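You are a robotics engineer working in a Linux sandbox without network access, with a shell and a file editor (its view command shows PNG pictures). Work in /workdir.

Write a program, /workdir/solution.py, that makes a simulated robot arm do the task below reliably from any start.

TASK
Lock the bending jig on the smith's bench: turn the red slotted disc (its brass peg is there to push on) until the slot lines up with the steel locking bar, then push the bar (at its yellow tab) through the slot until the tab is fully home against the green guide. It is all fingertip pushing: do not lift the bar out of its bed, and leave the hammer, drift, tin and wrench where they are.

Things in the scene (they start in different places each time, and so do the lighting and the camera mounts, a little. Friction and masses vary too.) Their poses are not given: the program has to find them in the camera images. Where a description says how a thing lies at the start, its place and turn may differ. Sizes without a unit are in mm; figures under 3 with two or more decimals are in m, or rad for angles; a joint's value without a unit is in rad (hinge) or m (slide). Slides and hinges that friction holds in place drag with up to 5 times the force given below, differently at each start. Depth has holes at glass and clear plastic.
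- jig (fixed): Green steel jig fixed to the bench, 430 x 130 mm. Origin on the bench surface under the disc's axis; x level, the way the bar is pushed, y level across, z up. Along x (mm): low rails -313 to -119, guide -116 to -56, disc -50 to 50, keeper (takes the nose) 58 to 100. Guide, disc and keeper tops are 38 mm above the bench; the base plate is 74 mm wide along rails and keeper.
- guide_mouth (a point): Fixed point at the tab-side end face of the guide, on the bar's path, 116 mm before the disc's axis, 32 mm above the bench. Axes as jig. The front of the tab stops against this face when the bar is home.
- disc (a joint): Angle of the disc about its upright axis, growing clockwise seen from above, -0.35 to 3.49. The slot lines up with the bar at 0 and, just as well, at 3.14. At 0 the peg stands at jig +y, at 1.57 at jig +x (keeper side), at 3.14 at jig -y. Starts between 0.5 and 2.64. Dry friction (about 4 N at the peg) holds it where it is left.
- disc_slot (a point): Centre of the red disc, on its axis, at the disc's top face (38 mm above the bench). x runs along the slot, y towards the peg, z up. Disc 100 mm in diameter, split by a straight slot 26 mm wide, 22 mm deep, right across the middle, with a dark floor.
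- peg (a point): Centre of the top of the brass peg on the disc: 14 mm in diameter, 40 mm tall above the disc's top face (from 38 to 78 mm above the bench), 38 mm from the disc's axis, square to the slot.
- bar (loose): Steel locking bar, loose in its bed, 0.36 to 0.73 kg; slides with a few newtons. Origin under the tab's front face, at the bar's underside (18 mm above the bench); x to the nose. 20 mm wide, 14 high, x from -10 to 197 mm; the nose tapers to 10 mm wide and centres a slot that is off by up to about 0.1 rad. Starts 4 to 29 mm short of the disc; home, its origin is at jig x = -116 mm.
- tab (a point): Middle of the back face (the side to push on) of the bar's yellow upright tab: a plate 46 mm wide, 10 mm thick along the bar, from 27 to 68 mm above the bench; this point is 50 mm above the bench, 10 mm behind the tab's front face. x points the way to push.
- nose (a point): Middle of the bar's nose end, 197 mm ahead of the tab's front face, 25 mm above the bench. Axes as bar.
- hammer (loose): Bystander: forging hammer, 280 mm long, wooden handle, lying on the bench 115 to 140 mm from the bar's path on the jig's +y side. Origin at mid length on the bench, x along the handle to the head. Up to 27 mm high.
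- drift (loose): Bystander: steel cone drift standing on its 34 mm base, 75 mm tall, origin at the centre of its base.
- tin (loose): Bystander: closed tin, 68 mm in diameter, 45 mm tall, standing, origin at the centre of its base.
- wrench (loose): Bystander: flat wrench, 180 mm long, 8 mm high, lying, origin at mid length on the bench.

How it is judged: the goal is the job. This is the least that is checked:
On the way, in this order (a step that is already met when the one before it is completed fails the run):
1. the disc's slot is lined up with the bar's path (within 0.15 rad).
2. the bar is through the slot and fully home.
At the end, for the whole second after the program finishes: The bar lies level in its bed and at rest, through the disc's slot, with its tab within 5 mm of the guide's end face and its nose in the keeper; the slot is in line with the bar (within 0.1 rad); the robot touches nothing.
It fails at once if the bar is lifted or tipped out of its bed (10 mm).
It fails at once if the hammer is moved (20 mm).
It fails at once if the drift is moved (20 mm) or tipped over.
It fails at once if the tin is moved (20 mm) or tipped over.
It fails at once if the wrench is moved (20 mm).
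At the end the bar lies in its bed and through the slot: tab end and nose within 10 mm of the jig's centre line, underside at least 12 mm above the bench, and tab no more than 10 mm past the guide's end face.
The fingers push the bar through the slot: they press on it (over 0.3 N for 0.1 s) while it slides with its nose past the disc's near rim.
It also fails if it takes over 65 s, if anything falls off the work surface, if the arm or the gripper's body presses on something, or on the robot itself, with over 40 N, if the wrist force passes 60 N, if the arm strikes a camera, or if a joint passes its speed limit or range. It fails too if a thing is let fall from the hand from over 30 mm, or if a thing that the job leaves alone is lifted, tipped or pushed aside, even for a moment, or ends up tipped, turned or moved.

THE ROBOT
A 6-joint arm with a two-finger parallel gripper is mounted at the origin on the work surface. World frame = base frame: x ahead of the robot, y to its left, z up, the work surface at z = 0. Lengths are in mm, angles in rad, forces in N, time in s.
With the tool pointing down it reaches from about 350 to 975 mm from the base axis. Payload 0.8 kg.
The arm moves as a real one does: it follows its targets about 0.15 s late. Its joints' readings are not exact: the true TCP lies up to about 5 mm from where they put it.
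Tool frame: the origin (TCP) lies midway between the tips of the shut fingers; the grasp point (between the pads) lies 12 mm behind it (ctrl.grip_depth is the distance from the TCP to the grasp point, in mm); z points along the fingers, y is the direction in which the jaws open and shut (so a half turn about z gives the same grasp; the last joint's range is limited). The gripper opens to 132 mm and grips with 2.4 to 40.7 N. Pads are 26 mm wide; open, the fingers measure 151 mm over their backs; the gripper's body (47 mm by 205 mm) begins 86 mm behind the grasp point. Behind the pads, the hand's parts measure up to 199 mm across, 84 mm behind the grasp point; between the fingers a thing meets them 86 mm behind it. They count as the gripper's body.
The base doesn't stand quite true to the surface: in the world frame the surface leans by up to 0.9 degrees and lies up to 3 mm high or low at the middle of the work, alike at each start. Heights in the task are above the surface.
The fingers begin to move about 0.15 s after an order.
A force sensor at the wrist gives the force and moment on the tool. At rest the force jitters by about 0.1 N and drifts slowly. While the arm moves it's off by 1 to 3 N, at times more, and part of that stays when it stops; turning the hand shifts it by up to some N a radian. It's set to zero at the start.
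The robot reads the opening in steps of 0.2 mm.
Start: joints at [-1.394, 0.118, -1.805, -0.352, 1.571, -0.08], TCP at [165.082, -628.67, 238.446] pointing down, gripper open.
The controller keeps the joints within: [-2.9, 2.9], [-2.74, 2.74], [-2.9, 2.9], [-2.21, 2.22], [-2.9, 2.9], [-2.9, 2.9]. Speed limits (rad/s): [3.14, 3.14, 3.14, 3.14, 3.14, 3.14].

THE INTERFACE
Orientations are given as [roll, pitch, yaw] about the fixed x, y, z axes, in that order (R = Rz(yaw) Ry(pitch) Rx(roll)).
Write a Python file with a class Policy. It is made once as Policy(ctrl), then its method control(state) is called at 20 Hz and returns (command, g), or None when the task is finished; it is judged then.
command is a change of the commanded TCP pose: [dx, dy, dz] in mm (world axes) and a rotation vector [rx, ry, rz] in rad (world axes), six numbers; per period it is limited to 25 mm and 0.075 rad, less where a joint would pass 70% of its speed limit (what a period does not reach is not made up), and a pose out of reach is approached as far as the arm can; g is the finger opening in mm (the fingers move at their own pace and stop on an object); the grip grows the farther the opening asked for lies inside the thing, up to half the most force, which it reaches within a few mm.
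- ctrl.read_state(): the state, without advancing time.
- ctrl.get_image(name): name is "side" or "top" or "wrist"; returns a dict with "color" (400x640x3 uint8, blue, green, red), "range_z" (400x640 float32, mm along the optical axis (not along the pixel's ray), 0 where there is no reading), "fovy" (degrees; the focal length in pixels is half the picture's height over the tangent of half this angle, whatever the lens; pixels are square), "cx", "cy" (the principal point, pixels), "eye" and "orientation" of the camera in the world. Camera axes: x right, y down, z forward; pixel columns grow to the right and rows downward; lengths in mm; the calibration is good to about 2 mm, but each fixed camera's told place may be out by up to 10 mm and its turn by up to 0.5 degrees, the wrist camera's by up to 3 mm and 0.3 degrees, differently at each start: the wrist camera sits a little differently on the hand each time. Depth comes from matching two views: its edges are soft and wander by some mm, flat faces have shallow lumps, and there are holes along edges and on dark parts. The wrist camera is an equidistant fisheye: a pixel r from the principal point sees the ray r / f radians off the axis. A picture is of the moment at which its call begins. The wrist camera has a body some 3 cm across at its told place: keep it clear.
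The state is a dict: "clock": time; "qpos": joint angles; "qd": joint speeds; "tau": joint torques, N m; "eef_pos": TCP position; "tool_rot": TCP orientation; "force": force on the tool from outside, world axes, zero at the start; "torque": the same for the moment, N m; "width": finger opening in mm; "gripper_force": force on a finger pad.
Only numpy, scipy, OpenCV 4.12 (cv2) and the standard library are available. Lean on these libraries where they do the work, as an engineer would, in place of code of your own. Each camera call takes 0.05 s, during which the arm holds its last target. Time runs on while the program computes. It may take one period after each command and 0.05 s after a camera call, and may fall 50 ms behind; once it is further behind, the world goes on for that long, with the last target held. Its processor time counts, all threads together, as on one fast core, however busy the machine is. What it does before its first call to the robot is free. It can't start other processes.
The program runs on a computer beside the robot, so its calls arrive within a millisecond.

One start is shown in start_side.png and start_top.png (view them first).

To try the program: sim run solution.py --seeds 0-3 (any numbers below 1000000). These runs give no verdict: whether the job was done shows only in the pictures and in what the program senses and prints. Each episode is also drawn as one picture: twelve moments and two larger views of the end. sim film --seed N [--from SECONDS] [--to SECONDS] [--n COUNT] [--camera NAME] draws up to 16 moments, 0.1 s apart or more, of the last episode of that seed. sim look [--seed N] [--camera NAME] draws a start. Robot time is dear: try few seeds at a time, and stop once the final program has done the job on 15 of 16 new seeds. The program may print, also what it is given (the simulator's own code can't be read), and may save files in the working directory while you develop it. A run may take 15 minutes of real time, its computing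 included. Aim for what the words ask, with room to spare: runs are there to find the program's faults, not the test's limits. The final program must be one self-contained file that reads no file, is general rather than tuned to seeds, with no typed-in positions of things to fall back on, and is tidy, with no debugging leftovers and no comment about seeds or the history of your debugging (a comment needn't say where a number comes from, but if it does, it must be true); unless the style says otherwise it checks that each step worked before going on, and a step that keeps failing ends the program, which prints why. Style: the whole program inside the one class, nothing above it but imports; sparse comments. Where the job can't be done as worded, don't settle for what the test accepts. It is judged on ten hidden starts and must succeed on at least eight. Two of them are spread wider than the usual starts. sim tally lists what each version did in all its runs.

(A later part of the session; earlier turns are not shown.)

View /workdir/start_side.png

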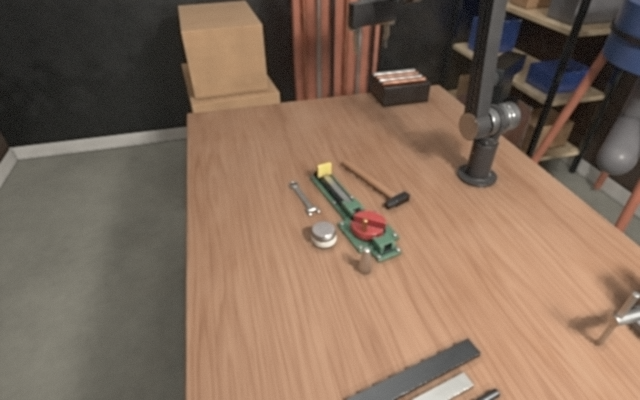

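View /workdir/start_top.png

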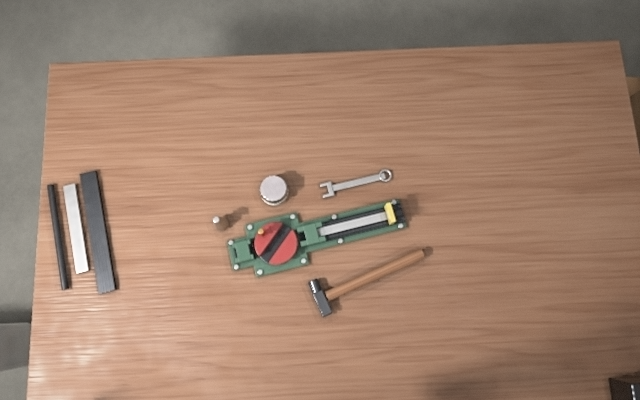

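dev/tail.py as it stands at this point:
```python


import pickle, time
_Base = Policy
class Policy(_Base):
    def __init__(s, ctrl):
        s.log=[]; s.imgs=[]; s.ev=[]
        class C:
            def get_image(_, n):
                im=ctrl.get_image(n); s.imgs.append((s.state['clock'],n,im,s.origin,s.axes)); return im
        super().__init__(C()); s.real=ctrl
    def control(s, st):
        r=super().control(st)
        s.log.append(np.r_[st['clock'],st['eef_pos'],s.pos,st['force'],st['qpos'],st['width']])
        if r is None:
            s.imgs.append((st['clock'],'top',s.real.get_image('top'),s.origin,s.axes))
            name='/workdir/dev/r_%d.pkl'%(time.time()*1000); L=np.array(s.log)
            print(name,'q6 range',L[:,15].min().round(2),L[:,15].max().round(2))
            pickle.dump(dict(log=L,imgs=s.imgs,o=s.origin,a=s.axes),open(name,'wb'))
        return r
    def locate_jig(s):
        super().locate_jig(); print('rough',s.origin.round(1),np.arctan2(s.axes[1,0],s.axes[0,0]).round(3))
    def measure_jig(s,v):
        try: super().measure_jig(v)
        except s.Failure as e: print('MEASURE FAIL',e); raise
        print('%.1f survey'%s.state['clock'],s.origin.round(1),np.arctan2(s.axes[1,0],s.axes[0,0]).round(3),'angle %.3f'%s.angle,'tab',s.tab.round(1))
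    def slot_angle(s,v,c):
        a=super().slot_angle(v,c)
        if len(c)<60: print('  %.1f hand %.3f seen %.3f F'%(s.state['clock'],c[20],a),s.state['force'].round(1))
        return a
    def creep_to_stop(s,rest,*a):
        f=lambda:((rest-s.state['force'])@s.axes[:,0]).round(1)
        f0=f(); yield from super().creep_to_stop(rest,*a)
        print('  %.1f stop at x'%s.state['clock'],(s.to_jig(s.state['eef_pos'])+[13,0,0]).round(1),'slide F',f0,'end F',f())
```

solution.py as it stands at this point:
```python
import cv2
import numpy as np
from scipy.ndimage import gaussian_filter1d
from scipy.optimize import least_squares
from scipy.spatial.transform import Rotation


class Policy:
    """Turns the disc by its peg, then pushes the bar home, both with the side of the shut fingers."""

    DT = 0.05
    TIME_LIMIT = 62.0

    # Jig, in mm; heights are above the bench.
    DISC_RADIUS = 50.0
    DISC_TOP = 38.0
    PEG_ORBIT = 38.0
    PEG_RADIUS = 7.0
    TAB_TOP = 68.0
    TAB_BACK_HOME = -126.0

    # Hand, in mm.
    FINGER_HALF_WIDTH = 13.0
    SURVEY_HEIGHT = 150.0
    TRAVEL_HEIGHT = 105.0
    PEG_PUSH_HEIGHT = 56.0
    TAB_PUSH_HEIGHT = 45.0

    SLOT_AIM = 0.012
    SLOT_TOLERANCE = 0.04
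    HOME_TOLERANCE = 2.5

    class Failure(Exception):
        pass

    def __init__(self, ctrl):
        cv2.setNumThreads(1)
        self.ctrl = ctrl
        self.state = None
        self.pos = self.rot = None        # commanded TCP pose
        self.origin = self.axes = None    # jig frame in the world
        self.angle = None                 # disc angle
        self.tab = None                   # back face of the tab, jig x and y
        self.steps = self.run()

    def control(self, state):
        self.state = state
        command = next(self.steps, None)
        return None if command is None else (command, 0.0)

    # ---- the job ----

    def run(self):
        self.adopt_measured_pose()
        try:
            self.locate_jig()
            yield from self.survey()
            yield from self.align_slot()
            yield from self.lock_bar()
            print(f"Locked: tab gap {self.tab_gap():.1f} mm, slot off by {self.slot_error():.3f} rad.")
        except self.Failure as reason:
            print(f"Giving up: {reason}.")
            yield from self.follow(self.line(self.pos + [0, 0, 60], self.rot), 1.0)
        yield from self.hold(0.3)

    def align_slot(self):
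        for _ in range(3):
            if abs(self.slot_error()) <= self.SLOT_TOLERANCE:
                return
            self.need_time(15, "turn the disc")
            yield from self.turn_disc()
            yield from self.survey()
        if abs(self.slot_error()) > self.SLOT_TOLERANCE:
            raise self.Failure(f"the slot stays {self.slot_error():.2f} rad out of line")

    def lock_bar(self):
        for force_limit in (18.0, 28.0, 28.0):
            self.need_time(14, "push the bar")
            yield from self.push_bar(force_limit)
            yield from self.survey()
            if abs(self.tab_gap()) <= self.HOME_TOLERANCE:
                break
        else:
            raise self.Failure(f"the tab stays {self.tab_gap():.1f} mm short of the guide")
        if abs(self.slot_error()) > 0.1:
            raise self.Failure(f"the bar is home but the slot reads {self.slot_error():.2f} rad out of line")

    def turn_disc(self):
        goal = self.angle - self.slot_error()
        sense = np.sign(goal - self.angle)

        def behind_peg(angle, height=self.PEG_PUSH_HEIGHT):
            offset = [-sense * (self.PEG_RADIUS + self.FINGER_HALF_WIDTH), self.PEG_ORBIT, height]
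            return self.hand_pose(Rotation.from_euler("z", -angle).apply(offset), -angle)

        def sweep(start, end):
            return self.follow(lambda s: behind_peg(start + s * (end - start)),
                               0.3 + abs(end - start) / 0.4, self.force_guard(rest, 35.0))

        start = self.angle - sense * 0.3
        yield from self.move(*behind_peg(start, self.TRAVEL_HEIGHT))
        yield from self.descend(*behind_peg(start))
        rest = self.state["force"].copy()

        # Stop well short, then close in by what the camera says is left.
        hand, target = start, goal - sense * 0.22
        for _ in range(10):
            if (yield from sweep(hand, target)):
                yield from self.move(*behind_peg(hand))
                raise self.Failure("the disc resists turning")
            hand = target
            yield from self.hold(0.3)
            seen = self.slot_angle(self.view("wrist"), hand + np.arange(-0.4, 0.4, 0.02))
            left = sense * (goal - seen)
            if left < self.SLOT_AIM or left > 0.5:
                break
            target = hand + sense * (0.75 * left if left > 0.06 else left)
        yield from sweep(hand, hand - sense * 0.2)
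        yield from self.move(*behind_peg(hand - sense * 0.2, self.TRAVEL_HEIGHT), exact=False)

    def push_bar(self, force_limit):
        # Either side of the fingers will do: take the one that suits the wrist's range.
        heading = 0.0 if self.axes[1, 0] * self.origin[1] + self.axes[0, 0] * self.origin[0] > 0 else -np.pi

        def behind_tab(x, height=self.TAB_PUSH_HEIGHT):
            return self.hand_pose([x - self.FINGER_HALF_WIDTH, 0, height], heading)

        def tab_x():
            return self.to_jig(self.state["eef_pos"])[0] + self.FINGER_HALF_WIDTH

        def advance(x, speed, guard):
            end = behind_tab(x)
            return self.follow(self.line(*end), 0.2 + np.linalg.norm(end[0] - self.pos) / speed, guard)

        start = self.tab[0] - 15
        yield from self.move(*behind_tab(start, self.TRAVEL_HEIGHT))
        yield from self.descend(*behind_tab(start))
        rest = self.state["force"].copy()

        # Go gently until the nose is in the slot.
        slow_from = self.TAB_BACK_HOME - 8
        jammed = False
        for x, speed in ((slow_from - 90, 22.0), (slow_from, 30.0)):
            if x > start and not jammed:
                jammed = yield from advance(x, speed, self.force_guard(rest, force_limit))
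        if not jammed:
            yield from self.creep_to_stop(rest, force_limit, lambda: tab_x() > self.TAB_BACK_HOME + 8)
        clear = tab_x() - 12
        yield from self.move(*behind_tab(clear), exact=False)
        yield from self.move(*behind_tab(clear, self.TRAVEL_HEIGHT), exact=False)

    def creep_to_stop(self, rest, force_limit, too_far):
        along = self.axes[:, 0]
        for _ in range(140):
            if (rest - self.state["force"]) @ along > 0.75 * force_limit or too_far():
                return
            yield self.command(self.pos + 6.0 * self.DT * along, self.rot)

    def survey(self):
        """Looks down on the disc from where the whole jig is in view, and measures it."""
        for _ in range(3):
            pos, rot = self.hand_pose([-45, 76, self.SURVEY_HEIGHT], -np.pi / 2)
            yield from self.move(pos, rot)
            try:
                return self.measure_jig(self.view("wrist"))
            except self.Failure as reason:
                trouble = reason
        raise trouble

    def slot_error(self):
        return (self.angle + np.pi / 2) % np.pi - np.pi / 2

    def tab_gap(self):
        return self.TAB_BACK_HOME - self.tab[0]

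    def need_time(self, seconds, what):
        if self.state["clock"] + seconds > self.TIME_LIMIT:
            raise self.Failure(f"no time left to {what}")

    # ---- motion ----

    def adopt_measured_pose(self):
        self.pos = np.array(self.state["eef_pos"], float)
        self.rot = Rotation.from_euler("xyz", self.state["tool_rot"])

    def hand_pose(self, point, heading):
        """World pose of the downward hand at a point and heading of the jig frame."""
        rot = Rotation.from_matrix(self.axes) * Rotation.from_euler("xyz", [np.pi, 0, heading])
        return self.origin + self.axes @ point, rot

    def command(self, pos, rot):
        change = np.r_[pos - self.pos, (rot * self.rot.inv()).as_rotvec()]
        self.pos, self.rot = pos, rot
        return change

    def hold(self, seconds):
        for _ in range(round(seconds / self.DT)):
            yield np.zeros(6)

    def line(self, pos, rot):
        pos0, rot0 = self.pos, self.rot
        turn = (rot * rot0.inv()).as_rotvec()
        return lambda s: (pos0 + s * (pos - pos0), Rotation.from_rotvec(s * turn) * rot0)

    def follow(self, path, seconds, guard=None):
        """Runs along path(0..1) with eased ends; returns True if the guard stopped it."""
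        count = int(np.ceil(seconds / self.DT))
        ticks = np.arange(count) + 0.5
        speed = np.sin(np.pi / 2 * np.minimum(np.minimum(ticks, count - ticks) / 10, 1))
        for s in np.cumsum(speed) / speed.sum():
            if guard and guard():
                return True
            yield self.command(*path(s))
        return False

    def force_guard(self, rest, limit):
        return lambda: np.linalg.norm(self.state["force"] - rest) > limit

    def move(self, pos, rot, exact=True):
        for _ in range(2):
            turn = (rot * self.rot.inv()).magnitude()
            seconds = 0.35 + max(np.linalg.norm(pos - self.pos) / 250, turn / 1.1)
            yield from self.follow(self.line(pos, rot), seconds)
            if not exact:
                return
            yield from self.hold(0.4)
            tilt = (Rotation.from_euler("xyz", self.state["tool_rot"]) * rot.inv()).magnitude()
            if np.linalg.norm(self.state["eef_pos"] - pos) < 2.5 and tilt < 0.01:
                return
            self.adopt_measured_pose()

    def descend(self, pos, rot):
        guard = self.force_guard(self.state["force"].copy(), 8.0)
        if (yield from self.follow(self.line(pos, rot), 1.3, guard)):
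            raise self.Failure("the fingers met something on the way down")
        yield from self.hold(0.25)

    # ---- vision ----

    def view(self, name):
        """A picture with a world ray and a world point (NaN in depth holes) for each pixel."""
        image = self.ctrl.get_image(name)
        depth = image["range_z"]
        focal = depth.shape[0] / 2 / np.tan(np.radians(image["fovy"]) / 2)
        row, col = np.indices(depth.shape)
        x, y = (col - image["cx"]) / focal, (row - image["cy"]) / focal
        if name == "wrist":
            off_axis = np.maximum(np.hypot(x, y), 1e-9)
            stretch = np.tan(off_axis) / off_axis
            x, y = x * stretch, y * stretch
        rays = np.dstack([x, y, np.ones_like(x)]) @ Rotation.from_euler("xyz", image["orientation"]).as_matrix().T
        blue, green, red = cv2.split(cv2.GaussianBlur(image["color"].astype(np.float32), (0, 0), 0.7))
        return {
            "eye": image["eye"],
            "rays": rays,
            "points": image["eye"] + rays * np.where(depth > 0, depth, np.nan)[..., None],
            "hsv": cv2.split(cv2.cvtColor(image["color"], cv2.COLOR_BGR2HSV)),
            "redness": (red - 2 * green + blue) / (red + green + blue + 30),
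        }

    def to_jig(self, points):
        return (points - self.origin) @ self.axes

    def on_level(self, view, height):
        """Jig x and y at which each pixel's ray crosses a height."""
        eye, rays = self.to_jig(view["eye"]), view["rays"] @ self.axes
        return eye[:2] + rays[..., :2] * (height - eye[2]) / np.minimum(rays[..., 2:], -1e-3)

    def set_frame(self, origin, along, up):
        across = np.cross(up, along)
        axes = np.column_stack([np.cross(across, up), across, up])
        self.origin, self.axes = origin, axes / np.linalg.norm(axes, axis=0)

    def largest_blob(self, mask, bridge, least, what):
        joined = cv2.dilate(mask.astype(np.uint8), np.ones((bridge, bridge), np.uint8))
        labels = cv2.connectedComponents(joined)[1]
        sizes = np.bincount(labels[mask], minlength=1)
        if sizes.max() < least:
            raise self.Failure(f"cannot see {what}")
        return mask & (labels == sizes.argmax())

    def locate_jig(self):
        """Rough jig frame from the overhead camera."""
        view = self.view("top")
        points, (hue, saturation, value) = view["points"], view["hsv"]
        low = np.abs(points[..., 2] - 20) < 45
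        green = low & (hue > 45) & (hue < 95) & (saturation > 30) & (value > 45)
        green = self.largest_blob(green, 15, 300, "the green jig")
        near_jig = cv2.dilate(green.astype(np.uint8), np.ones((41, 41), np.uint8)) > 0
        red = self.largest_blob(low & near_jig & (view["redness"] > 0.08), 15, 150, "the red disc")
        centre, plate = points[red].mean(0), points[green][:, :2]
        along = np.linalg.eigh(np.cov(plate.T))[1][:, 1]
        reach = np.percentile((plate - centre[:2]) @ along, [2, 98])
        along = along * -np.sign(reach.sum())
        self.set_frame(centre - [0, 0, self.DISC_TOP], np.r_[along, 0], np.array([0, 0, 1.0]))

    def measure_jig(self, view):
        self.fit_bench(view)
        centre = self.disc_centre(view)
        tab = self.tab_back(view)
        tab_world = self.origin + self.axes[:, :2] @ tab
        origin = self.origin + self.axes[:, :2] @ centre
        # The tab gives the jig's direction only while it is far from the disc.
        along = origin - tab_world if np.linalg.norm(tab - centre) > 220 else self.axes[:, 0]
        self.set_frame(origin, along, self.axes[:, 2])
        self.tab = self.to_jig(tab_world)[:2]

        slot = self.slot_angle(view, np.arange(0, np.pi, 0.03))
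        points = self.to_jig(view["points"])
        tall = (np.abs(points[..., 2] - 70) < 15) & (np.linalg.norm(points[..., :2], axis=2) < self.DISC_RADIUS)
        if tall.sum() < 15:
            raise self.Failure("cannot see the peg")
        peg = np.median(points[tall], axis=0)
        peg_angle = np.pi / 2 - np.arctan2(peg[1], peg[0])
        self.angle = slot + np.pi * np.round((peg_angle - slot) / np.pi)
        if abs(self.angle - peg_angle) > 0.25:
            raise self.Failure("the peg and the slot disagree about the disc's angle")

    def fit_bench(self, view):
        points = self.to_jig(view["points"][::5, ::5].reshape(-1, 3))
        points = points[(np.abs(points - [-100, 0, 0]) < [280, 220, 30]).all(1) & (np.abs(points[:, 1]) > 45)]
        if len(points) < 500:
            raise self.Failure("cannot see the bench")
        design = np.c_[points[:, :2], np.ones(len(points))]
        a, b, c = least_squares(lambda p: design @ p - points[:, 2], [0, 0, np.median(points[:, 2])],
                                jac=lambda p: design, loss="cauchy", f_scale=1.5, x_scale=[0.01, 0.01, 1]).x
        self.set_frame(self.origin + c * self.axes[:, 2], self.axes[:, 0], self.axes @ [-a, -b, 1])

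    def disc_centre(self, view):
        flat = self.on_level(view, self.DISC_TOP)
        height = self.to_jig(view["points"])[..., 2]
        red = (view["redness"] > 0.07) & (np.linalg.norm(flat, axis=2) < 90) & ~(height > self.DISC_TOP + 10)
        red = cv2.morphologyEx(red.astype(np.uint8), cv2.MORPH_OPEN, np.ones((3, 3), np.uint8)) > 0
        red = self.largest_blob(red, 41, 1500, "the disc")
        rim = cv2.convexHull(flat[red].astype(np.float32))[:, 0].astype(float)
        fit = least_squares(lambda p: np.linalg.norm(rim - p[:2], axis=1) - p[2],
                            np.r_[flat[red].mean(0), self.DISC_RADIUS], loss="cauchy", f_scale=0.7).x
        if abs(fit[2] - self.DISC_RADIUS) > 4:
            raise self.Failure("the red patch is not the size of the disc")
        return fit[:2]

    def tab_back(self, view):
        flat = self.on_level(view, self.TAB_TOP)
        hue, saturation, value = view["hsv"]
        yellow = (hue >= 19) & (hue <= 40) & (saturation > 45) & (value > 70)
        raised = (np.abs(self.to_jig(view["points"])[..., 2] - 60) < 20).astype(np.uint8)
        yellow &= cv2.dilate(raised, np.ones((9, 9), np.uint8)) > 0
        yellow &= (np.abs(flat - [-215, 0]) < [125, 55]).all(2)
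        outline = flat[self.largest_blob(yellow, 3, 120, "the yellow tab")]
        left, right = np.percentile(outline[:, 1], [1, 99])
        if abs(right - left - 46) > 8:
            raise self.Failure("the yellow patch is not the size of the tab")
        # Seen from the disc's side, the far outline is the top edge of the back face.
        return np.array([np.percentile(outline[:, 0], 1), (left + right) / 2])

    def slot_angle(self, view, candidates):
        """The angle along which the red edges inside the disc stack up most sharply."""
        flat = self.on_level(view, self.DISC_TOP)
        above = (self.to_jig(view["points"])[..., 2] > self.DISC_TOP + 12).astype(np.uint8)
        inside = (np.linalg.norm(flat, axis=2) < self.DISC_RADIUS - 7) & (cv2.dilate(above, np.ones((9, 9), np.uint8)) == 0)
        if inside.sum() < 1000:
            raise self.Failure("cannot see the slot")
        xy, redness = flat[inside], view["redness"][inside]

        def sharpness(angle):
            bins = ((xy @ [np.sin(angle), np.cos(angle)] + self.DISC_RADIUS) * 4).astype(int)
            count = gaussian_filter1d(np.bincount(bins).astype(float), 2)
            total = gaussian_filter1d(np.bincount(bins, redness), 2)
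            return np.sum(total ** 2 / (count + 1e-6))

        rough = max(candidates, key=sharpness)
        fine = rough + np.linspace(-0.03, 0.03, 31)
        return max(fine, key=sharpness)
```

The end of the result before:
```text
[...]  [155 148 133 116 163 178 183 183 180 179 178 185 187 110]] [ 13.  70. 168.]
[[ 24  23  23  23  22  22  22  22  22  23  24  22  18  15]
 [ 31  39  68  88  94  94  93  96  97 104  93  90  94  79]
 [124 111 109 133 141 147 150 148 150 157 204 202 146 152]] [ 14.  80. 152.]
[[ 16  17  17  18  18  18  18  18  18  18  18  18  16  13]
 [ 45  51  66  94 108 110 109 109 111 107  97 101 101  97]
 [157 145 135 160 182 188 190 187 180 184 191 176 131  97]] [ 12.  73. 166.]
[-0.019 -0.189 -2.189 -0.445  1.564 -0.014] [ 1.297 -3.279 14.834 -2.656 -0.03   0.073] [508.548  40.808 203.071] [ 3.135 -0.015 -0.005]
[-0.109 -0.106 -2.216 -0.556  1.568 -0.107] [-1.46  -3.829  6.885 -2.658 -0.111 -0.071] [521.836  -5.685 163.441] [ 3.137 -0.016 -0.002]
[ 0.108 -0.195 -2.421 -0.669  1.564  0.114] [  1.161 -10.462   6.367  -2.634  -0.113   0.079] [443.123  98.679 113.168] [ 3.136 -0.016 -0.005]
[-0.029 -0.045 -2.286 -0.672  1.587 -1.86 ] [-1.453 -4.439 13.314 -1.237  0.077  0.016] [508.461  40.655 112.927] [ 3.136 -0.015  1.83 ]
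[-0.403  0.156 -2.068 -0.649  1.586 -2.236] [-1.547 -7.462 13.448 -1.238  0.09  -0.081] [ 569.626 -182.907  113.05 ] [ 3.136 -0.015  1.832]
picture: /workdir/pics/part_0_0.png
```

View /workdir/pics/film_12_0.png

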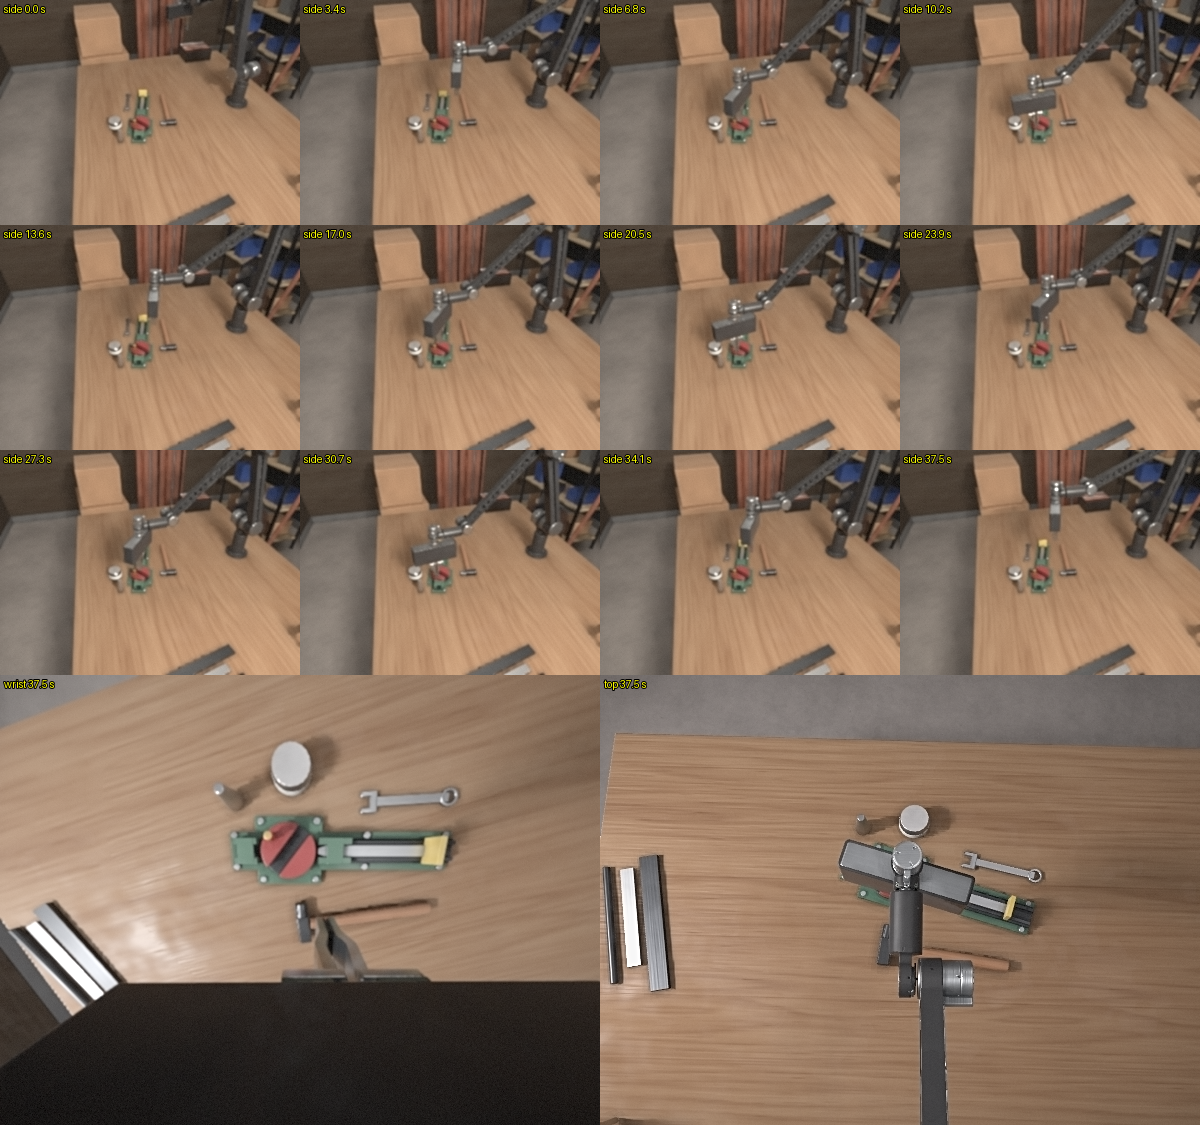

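```bash
cd /workdir; cat > dev/edit.py <<'E'
s=open('solution.py').read()
def between(a,b,new):
    global s
    i=s.index(a);j=s.index(b,i);s=s[:i]+new+s[j:]
def rep(a,b):
    global s
    assert s.count(a)==1,a
    s=s.replace(a,b)
between('    def turn_disc','    def survey','''    def turn_disc(self):
        goal = self.angle - self.slot_error()
        sense = np.sign(goal - self.angle)
        standoff = -sense * (self.PEG_RADIUS + self.FINGER_HALF_WIDTH)
        bias, ticks = 0.0, 0

        # Progress is in mm along the peg's circle, zero at the goal.
        def angle_at(progress):
            return goal + sense * progress / self.PEG_ORBIT

        def path(progress, height=self.PEG_PUSH_HEIGHT):
            heading = -angle_at(progress)
            return self.hand_pose(Rotation.from_euler("z", heading).apply([standoff, self.PEG_ORBIT, height]), heading)

        def direction(progress):
            return sense * path(progress)[1].apply([1, 0, 0])

        def locate():
            x, y, _ = self.to_jig(self.state["eef_pos"])
            angle = np.arccos(np.clip(standoff / np.hypot(x, y), -1, 1)) - np.arctan2(y, x)
            return sense * ((angle - goal + np.pi) % (2 * np.pi) - np.pi) * self.PEG_ORBIT

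        def pace(progress, speed, force):
            nonlocal bias, ticks
            ticks += 1
            if progress + bias > -20 and ticks % 4 == 0:
                seen = self.slot_angle(self.view("wrist"), angle_at(progress) + np.arange(-0.45, 0.45, 0.03))
                offset = sense * (seen - goal) * self.PEG_ORBIT - progress
                bias += 0.7 * (np.clip(offset, -12, 12) - bias)
            left = -(progress + bias)
            if force > 32:
                raise self.Failure("the disc resists turning")
            if left < 0.2 + 0.15 * speed:
                return None
            if speed > 2 and force > 3:
                self.disc_drag = force
            loading = speed < 1 and force < 0.75 * self.disc_drag
            return 18.0 if loading else np.clip(1.3 * left, 4.0, 18.0)

        start = sense * (self.angle - goal) * self.PEG_ORBIT - 12.5
        yield from self.move(*path(start, self.TRAVEL_HEIGHT))
        yield from self.descend(*path(start))
        yield from self.press(path, direction, locate, pace)

    def push_bar(self, force_limit):
        # Either side of the fingers will do: take the one that suits the wrist's range.
        heading = 0.0 if self.axes[:2, 0] @ self.origin[:2] > 0 else -np.pi
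        tips_first = Rotation.from_rotvec(-0.08 * self.axes[:, 1])
        drag = [0.0]

        # Progress is in mm along the bar's path, zero at home.
        def path(progress, height=self.TAB_PUSH_HEIGHT):
            pos, rot = self.hand_pose([self.TAB_BACK_HOME - self.FINGER_HALF_WIDTH + progress, 0, height], heading)
            return pos, tips_first * rot

        def locate():
            return self.to_jig(self.state["eef_pos"])[0] + self.FINGER_HALF_WIDTH - self.TAB_BACK_HOME

        def pace(progress, speed, force):
            if speed > 8:
                drag.append(force)
            seated = progress > -8 and speed < 1 and force > np.median(drag[-40:]) + 0.35 * force_limit
            if seated or force > force_limit or progress > 12:
                return None
            return 32.0 if progress < -15 else 20.0

        start = -self.tab_gap() - 15
        yield from self.move(*path(start, self.TRAVEL_HEIGHT))
        yield from self.descend(*path(start))
        yield from self.press(path, lambda progress: self.axes[:, 0], locate, pace)

''')
rep('''    # ---- vision ----
''','''    def press(self, path, direction, locate, pace):
        """Pushes along a path until pace() returns None, then lets go and rises.

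        The arm is soft, so the command leads the hand by the bend that the load calls for.
        """
        rest = self.state["force"].copy()
        progress = ahead = locate()
        speed, load, trim, twist = 0.0, 0.0, np.zeros(3), np.zeros(3)
        clock, failure = self.state["clock"] - self.DT, None
        while True:
            before, progress = progress, locate()
            speed += 0.4 * ((progress - before) / (self.state["clock"] - clock) - speed)
            clock = self.state["clock"]
            pos, rot = path(progress)
            drift = pos - self.state["eef_pos"]
            try:
                self.need_time(2, "finish the push")
                if np.linalg.norm(drift) > 14:
                    raise self.Failure("the fingers were forced off their path")
                wanted = pace(progress, speed, (rest - self.state["force"]) @ direction(progress))
            except self.Failure as reason:
                wanted, failure = None, reason
            if wanted is None:
                break
            trim += self.TRIM_GAIN * self.DT * drift
            twist += self.TRIM_GAIN * self.DT * (rot * Rotation.from_euler("xyz", self.state["tool_rot"]).inv()).as_rotvec()
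            before, ahead = ahead, progress + self.LAG * speed
            push = direction(ahead)
            bend = self.bend_per_newton(push)
            load += (wanted * self.DT - (ahead - before)) / (bend @ push)
            pos, rot = path(ahead)
            yield self.command(pos + trim + load * bend, Rotation.from_rotvec(twist) * rot)

        pos, rot = path(progress)
        pos = pos - 12 * direction(progress)
        ease = self.line(pos, rot)
        for s in np.linspace(0, 1, 15)[1:]:
            yield self.command(*ease(s))
        yield from self.hold(0.4)
        yield from self.move(pos + [0, 0, 55], rot, exact=False)
        if failure:
            raise failure

    def bend_per_newton(self, push):
        outward = np.r_[self.state["eef_pos"][:2], 0]
        outward /= np.linalg.norm(outward)
        radial = (push @ outward) * outward
        return self.RADIAL_GIVE * radial + self.SIDEWAYS_GIVE * (push - radial)

    # ---- vision ----
''')
rep('''    SLOT_AIM = 0.012
    SLOT_TOLERANCE = 0.04
''','''    # Arm.
    LAG = 0.15
    RADIAL_GIVE = 1.2       # mm/N
    SIDEWAYS_GIVE = 3.6     # mm/N
    TRIM_GAIN = 1.5         # 1/s

    SLOT_TOLERANCE = 0.045
''')
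rep('''        self.steps =''','''        self.disc_drag = 0.0              # force that last turned the disc
        self.steps =''')
between('        hue, saturation, value = view["hsv"]\n        yellow','        outline =','''        hue, saturation, _ = view["hsv"]
        points = self.to_jig(view["points"])
        raised = (np.abs(points - [-215, 0, 60]) < [125, 45, 14]).all(2)
        raised = self.largest_blob(raised, 3, 60, "the tab")
        # The light's colour varies, so the tab's yellow is told from the bench's brown as both look now.
        bench = (np.abs(points - [-100, 0, 0]) < [250, 200, 4]).all(2)
        yellow = (hue > (np.median(hue[raised]) + np.median(hue[bench])) / 2) & (hue < 42)
        yellow &= saturation > 0.55 * np.median(saturation[raised])
        yellow &= cv2.dilate(raised.astype(np.uint8), np.ones((13, 13), np.uint8)) > 0
        yellow = cv2.morphologyEx(yellow.astype(np.uint8), cv2.MORPH_OPEN, np.ones((3, 3), np.uint8)) > 0
''')
rep('''        red = self.largest_blob(low & near_jig & (view["redness"] > 0.08), 15, 150, "the red disc")''',
'''        red = low & near_jig & (view["redness"] > np.median(view["redness"][low]) + 0.07)
        red = self.largest_blob(red, 15, 150, "the red disc")''')
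open('solution.py','w').write(s)
t=open('dev/tail.py').read()
t=t[:t.index('    def slot_angle')]+'''    def slot_angle(s,v,c):
        a=super().slot_angle(v,c)
        if len(c)<60: s.ev.append((s.state['clock'],c[15],a))
        return a
    def press(s,path,direction,locate,pace):
        rows=[]; s.pr=getattr(s,'pr',[])+[rows]
        def p2(pr,sp,f):
            w=pace(pr,sp,f); pos,rot=path(pr); t=direction(pr); n=np.cross([0,0,1],t); d=s.state['eef_pos']-pos
            e=(Rotation.from_euler('xyz',s.state['tool_rot'])*rot.inv()).as_rotvec()
            rows.append([s.state['clock'],pr,sp,f,w or 0,d@n,d[2],(s.pos-pos)@t,(s.pos-pos)@n,s.state['force']@n,s.state['force'][2],e@t,e@n,e[2]])
            return w
        try: yield from super().press(path,direction,locate,p2)
        finally:
            r=np.array(rows); print('  press %.1f-%.1f end %.1f Fmed %.1f Fmax %.1f lat %.1f z %.1f..%.1f lead %.0f tilt %.3f'%(r[0,0],r[-1,0],r[-1,1],np.median(r[:,3]),r[:,3].max(),abs(r[:,5]).max(),r[:,6].min(),r[:,6].max(),r[:,7].max(),abs(r[:,11:13]).max()))
'''
t=t.replace("o=s.origin,","ev=s.ev,pr=getattr(s,'pr',[]),o=s.origin,")
open('dev/tail.py','w').write(t)
E
python3 dev/edit.py; cat solution.py dev/tail.py > dev/dbg.py
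cat > dev/off2.py <<'E'
import sys,pickle,glob,numpy as np,time
sys.path.insert(0,'.')
from solution import Policy
class C:
    def get_image(s,n): return s.im
c=C();p=Policy(c)
for f in sorted(glob.glob('dev/r_*.pkl')):
    d=pickle.load(open(f,'rb'));c.im=d['imgs'][0][2];p.locate_jig();c.im=d['imgs'][1][2]
    p.measure_jig(p.view('wrist'));print(p.origin.round(1),np.arctan2(p.axes[1,0],p.axes[0,0]),p.angle,p.tab)
t=time.time();p.slot_angle(p.view('wrist'),np.arange(30)*.03);print(time.time()-t)
E
python3 dev/off2.py && rm dev/r_* && sim run dev/dbg.py --seeds 0-2
cat > dev/pl.py <<'E'
import sys,pickle,glob,numpy as np
np.set_printoptions(precision=2,suppress=True,linewidth=170)
d=pickle.load(open(sys.argv[1],'rb'));k=int(sys.argv[2]) if len(sys.argv)>2 else 5
print('t prog speed F want lat z lead latcmd Flat Fz rot_t rot_n rot_z')
for r in d['pr']: print(np.array(r)[::k]);print(np.array(r)[-1])
np.set_printoptions(precision=3);print(np.array(d['ev']))
E
```

```text
[580.2  16.7  -3.5] 1.3388499970248067 1.776 [-2.66928252e+02  4.18912777e-15]
[607.2  82.7  -3.1] 1.300038362444441 2.244 [-2.65473054e+02 -9.36258640e-15]
[498.4  97.1  -2.2] 1.824572158054872 1.178 [-2.74392969e+02  4.89004529e-15]
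0.02098250389099121
seed 0: stopped at 23.29 s: joint 5 passed its speed limit (23.29 s, 0.07 s of it while the program computed)
  peaks (forces smoothed over 0.04 s; joint_speed as a share of its limit): {'wrist_N': 28.0, 'joint_speed': 1.3}
  printed:
    rough [613.9  79.8  -2.5] 1.291
    4.8 survey [607.3  82.2  -3.1] 1.299 angle 2.242 tab [-265.    0.]
      press 7.7-22.9 end -16.4 Fmed 15.3 Fmax 16.8 lat 7.4 z -13.5..0.3 lead 233 tilt 0.088
seed 1: ran (21.08 s, 0.08 s of it while the program computed)
  peaks (forces smoothed over 0.04 s; joint_speed as a share of its limit): {'wrist_N': 33.07, 'joint_speed': 0.5}
  printed:
    rough [499.  102.2 -11. ] 1.816
    4.5 survey [498.6  97.   -2.2] 1.824 angle 1.176 tab [-274.5    0. ]
      press 7.5-16.7 end -35.2 Fmed 18.7 Fmax 20.7 lat 2.6 z -11.2..3.4 lead 177 tilt 0.073
    Giving up: the fingers were forced off their path.
    /workdir/dev/r_1799213331237.pkl q6 range -0.85 -0.08
seed 2: stopped at 26.56 s: joint 5 passed its speed limit (26.56 s, 0.07 s of it while the program computed)
  peaks (forces smoothed over 0.04 s; joint_speed as a share of its limit): {'wrist_N': 25.01, 'joint_speed': 1.41}
  printed:
    rough [590.4  14.7  -4.4] 1.333
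    4.5 survey [580.2  17.1  -3.5] 1.34 angle 1.778 tab [-267.2   -0. ]
      press 8.1-26.2 end -8.6 Fmed 13.1 Fmax 14.3 lat 7.3 z -8.6..0.5 lead 218 tilt 0.053
seed 0 drawn, picture: /workdir/pics/film_15_0.png
seed 1 drawn, picture: /workdir/pics/film_15_1.png
seed 2 drawn, picture: /workdir/pics/film_15_2.png
3 run
```

```bash
cd /workdir; ls dev/r_*; python3 dev/pl.py dev/r_1799213331237.pkl 4; python3 - <<'E'
import pickle,numpy as np
np.set_printoptions(precision=2,suppress=True,linewidth=170)
d=pickle.load(open('dev/r_1799213331237.pkl','rb'));l=d['log'];l=l[(l[:,0]>7)&(l[:,0]<18.5)][::6]
print(np.c_[l[:,0],l[:,4:7]-l[:,1:4],l[:,7:16]])
E
```

View /workdir/pics/film_15_2.png

```text
dev/r_1799213331237.pkl
t prog speed F want lat z lead latcmd Flat Fz rot_t rot_n rot_z
[[  7.48 -57.9    0.     0.    18.    -0.35   0.24   0.71  -0.37  -2.24   0.14  -0.     0.     0.02]
 [  7.68 -57.05   5.81   0.01  18.    -0.01  -0.51   2.76   0.53  -1.55   0.42  -0.    -0.    -0.02]
 [  7.88 -52.25  21.73   0.28  18.     1.58  -3.56   1.76  -1.2   -2.33  -0.38  -0.    -0.01  -0.07]
 [  8.08 -48.42  19.56  -0.19  18.     1.27  -2.88   1.46  -1.96  -2.58   0.27  -0.    -0.01  -0.01]
 [  8.28 -44.88  17.97  -0.23  18.     0.54  -1.91   1.39  -2.    -2.86   0.31  -0.    -0.     0.01]
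 [  8.48 -44.27   3.67   4.52  18.    -1.39   0.18   4.24   0.75   0.09  -4.13  -0.01   0.01   0.06]
 [  8.68 -44.41  -0.24   9.3   18.    -2.25   2.08   7.86   3.99   1.21  -7.88  -0.01   0.02   0.04]
 [  8.88 -44.47  -0.38  13.56  18.    -2.3    2.66  11.5    6.68   3.27 -11.28  -0.01   0.02   0.02]
 [  9.08 -44.46  -0.02  17.41  18.    -2.43   3.06  15.08   9.32   3.85 -13.79  -0.01   0.02   0.01]
 [  9.28 -44.12   2.11  18.7   18.    -2.35   3.22  18.55  11.98   2.75 -13.75  -0.02   0.03   0.  ]
 [  9.48 -43.39   3.38  18.73  18.    -2.32   3.31  21.97  14.69   1.3  -12.88  -0.02   0.03  -0.  ]
 [  9.68 -42.55   4.17  18.9   18.    -2.38   3.28  25.36  17.49   0.35 -11.24  -0.03   0.03   0.  ]
 [  9.88 -41.83   3.58  19.01  18.    -2.42   3.29  28.88  20.36  -1.2   -9.51  -0.03   0.03   0.01]
 [ 10.08 -41.27   2.67  19.47  18.    -2.41   3.3   32.43  23.2   -2.36  -7.79  -0.03   0.03   0.01]
 [ 10.28 -41.01   1.37  19.47  18.    -2.44   3.31  35.95  25.96  -2.91  -6.52  -0.03   0.04   0.01]
 [ 10.48 -40.92   0.5   19.51  18.    -2.45   3.33  39.54  28.76  -3.58  -4.95  -0.04   0.04   0.01]
 [ 10.68 -40.86   0.41  19.44  18.    -2.43   3.3   43.08  31.45  -4.03  -3.66  -0.04   0.04   0.01]
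 [ 10.88 -40.85   0.12  19.67  18.    -2.41   3.35  46.71  34.29  -4.22  -2.42  -0.04   0.04   0.  ]
 [ 11.08 -40.82   0.14  19.62  18.    -2.41   3.34  50.33  37.1   -4.79  -1.    -0.04   0.04   0.  ]
 [ 11.28 -40.79   0.15  19.78  18.    -2.4    3.34  53.94  39.87  -4.76  -0.14  -0.04   0.04  -0.  ]
 [ 11.48 -40.81  -0.07  19.65  18.    -2.4    3.36  57.52  42.64  -5.03   0.07  -0.04   0.04  -0.  ]
 [ 11.68 -40.8   -0.05  19.59  18.    -2.41   3.36  61.15  45.48  -5.08   0.05  -0.04   0.05  -0.  ]
 [ 11.88 -40.85  -0.37  18.31  18.    -2.4    3.34  64.71  48.25  -6.33   1.99  -0.04   0.05  -0.  ]
 [ 12.08 -40.9   -0.33  15.17  18.    -2.36   3.21  68.16  50.8   -8.08   7.18  -0.04   0.04  -0.  ]
 [ 12.28 -41.01  -0.49  13.38  18.    -2.18   3.11  71.63  53.45  -9.36  11.3   -0.04   0.04  -0.02]
 [ 12.48 -41.01  -0.11  13.52  18.    -1.87   2.59  75.29  56.22  -9.13  12.46  -0.04   0.04  -0.02]
 [ 12.68 -41.03  -0.17  14.19  18.    -1.51   1.9   78.96  58.91  -8.73  13.16  -0.04   0.04  -0.01]
 [ 12.88 -41.04  -0.14  14.78  18.    -1.23   1.38  82.59  61.41  -8.35  13.68  -0.04   0.05  -0.01]
 [ 13.08 -41.01   0.08  15.25  18.    -1.01   0.96  86.28  63.87  -8.29  14.34  -0.04   0.05  -0.01]
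 [ 13.28 -41.     0.15  15.88  18.    -0.82   0.6   89.86  66.05  -7.88  15.03  -0.04   0.05  -0.01]
 [ 13.48 -41.    -0.06  16.    18.    -0.66   0.32  93.54  68.52  -7.52  15.68  -0.04   0.05  -0.  ]
 [ 13.68 -40.99   0.02  16.74  18.    -0.54   0.06  97.18  70.76  -7.1   16.16  -0.04   0.05  -0.  ]
 [ 13.88 -40.9    0.51  17.06  18.    -0.5   -0.32 100.97  73.03  -6.79  16.81  -0.04   0.05   0.01]
 [ 14.08 -40.91   0.07  17.61  18.    -0.51  -0.3  104.59  75.34  -7.03  17.24  -0.04   0.05   0.01]
 [ 14.28 -40.89   0.11  18.71  18.    -0.49  -0.29 108.23  77.58  -6.3   16.82  -0.04   0.05   0.  ]
 [ 14.48 -40.9    0.08  19.73  18.    -0.47  -0.27 111.8   79.7   -5.72  16.21  -0.04   0.05  -0.  ]
 [ 14.68 -40.63   1.87  20.47  18.    -0.36  -0.26 116.01  82.03  -4.84  16.13  -0.04   0.05  -0.01]
 [ 14.88 -40.1    1.67  18.87  18.    -0.31  -0.77 121.99  87.17  -5.67  19.52  -0.05   0.06  -0.01]
 [ 15.08 -39.57   1.81  18.74  18.     0.28  -2.56 127.71  91.    -4.87  19.06  -0.06   0.06  -0.01]
 [ 15.28 -39.65   0.1   19.96  18.     0.52  -3.66 130.29  90.88  -4.23  18.37  -0.06   0.06  -0.  ]
 [ 15.48 -39.53   0.4   19.32  18.     0.71  -3.75 134.54  93.52  -4.17  20.75  -0.06   0.06  -0.01]
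 [ 15.68 -38.79   4.33  20.44  18.     1.29  -5.02 140.79  96.47  -3.04  19.82  -0.06   0.06  -0.03]
 [ 15.88 -38.38   0.33  18.36  18.     1.68  -8.15 147.13 101.39  -4.62  22.27  -0.07   0.07  -0.01]
 [ 16.08 -38.12   2.21  19.22  18.     1.98  -8.55 150.16  99.78  -2.44  22.48  -0.06   0.07  -0.02]
 [ 16.28 -37.92   0.78  19.24  18.     1.92  -8.69 155.3  103.23  -2.57  24.16  -0.06   0.07  -0.02]
 [ 16.48 -37.81   0.76  19.04  18.     1.92  -8.71 159.   104.15  -2.19  26.08  -0.06   0.07  -0.02]
 [ 16.68 -35.23  12.69  19.16  18.     2.41 -11.22 176.92 115.34  -1.45  24.04  -0.06   0.07  -0.05]]
[ 16.68 -35.23  12.69  19.16  18.     2.41 -11.22 176.92 115.34  -1.45  24.04  -0.06   0.07  -0.05]
[]
[[   7.03   -0.72   -0.15   -7.11    0.46    2.41    0.02    0.17    0.1    -2.28   -0.81    1.58   -0.15]
 [   7.33   -0.48   -0.12   -0.57    0.08    2.33    0.03    0.17    0.11   -2.29   -0.83    1.58   -0.15]
 [   7.63   -3.05   -1.5    -0.02    0.18    2.43    0.14    0.17    0.12   -2.29   -0.83    1.58   -0.14]
 [   7.93   -4.11    2.17    4.53    0.13    2.      0.53    0.17    0.11   -2.3    -0.84    1.58   -0.25]
 [   8.23   -3.67    1.14    4.39   -0.29    3.15   -0.48    0.17    0.09   -2.32   -0.84    1.58   -0.45]
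 [   8.53   -2.09   -7.06    1.7     4.94    4.18   -3.81    0.17    0.08   -2.33   -0.84    1.59   -0.55]
 [   8.83   -3.64  -14.1    -0.92   13.19    6.43  -10.46    0.17    0.08   -2.33   -0.85    1.59   -0.51]
 [   9.13   -5.44  -20.68   -2.89   17.79    9.12  -14.07    0.16    0.07   -2.34   -0.85    1.6    -0.5 ]
 [   9.43   -6.52  -27.08   -4.48   16.92   11.4   -12.96    0.16    0.07   -2.34   -0.85    1.61   -0.52]
 [   9.73   -6.74  -33.88   -6.01   15.68   13.56  -10.71    0.16    0.07   -2.34   -0.85    1.62   -0.56]
 [  10.03   -6.88  -40.77   -7.51   14.02   15.82   -8.33    0.16    0.06   -2.34   -0.85    1.62   -0.59]
 [  10.33   -7.5   -47.48   -9.04   13.43   16.73   -6.22    0.15    0.06   -2.35   -0.85    1.63   -0.6 ]
 [  10.63   -8.51  -54.15  -10.59   12.98   17.44   -4.14    0.15    0.06   -2.35   -0.85    1.63   -0.6 ]
 [  10.93   -9.58  -60.88  -12.12   12.59   17.75   -2.11    0.15    0.06   -2.35   -0.85    1.63   -0.6 ]
 [  11.23  -10.61  -67.69  -13.64   12.41   18.1    -0.39    0.15    0.06   -2.35   -0.85    1.63   -0.6 ]
 [  11.53  -11.71  -74.4   -15.18   12.29   18.24    0.06    0.15    0.06   -2.35   -0.85    1.64   -0.6 ]
 [  11.83  -12.83  -81.11  -16.72   11.9    18.46    0.35    0.15    0.06   -2.35   -0.85    1.64   -0.6 ]
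 [  12.13  -14.26  -87.45  -18.03    6.17   17.44    8.29    0.15    0.06   -2.35   -0.85    1.64   -0.6 ]
 [  12.43  -15.87  -93.81  -18.96    5.01   16.81   12.22    0.15    0.06   -2.35   -0.85    1.64   -0.58]
 [  12.73  -17.65 -100.03  -18.94    5.83   17.13   13.39    0.15    0.07   -2.35   -0.86    1.64   -0.59]
 [  13.03  -19.42 -106.19  -18.89    6.79   17.49   14.28    0.15    0.07   -2.35   -0.86    1.64   -0.59]
 [  13.33  -21.16 -112.35  -18.72    7.66   17.69   15.2     0.14    0.07   -2.35   -0.86    1.64   -0.59]
 [  13.63  -23.01 -118.31  -18.44    8.4    17.6    16.03    0.14    0.07   -2.35   -0.86    1.64   -0.6 ]
 [  13.93  -24.53 -124.79  -17.95    8.68   18.01   17.26    0.14    0.07   -2.35   -0.87    1.64   -0.61]
 [  14.23  -26.25 -130.82  -17.88   10.29   18.33   17.02    0.14    0.07   -2.35   -0.87    1.64   -0.61]
 [  14.53  -28.01 -136.82  -17.82   12.28   18.67   16.21    0.14    0.07   -2.35   -0.87    1.64   -0.6 ]
 [  14.83  -26.8  -147.74  -17.75    9.87   18.54   19.78    0.14    0.07   -2.35   -0.86    1.65   -0.61]
 [  15.13  -28.22 -154.03  -13.89   11.5    17.65   18.56    0.13    0.08   -2.35   -0.87    1.66   -0.65]
 [  15.43  -29.72 -160.71  -11.82   12.75   18.     19.54    0.13    0.08   -2.35   -0.87    1.66   -0.64]
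 [  15.73  -27.24 -174.82   -7.89   13.41   18.24   19.9     0.13    0.08   -2.36   -0.87    1.66   -0.65]
 [  16.03  -30.88 -176.75   -1.5    11.86   17.55   22.69    0.12    0.09   -2.36   -0.89    1.67   -0.68]
 [  16.33  -31.65 -184.14    2.52   12.54   17.27   24.83    0.12    0.09   -2.36   -0.89    1.67   -0.69]
 [  16.63  -22.95 -208.88    7.91   13.98   16.91   23.54    0.12    0.09   -2.36   -0.89    1.67   -0.69]
 [  16.93   -9.05 -134.39   16.98   11.4    16.12   17.13    0.1     0.1    -2.37   -0.89    1.72   -0.84]
 [  17.23   14.36  -21.69   16.17   19.58   14.96  -19.34    0.15    0.08   -2.36   -0.8     1.55   -0.81]
 [  17.53    8.31   16.63    5.28    1.14    4.      0.68    0.18    0.07   -2.34   -0.82    1.51   -0.74]
 [  17.83    2.73   -0.78    1.98   -0.37    3.09    0.22    0.19    0.08   -2.33   -0.84    1.57   -0.73]
 [  18.13    2.41   -0.7    29.9    -0.7     3.37   -0.75    0.19    0.07   -2.32   -0.81    1.58   -0.73]
 [  18.43   -1.68    2.5    10.26   -0.3     2.83    0.57    0.18   -0.02   -2.29   -0.71    1.57   -0.73]]
```

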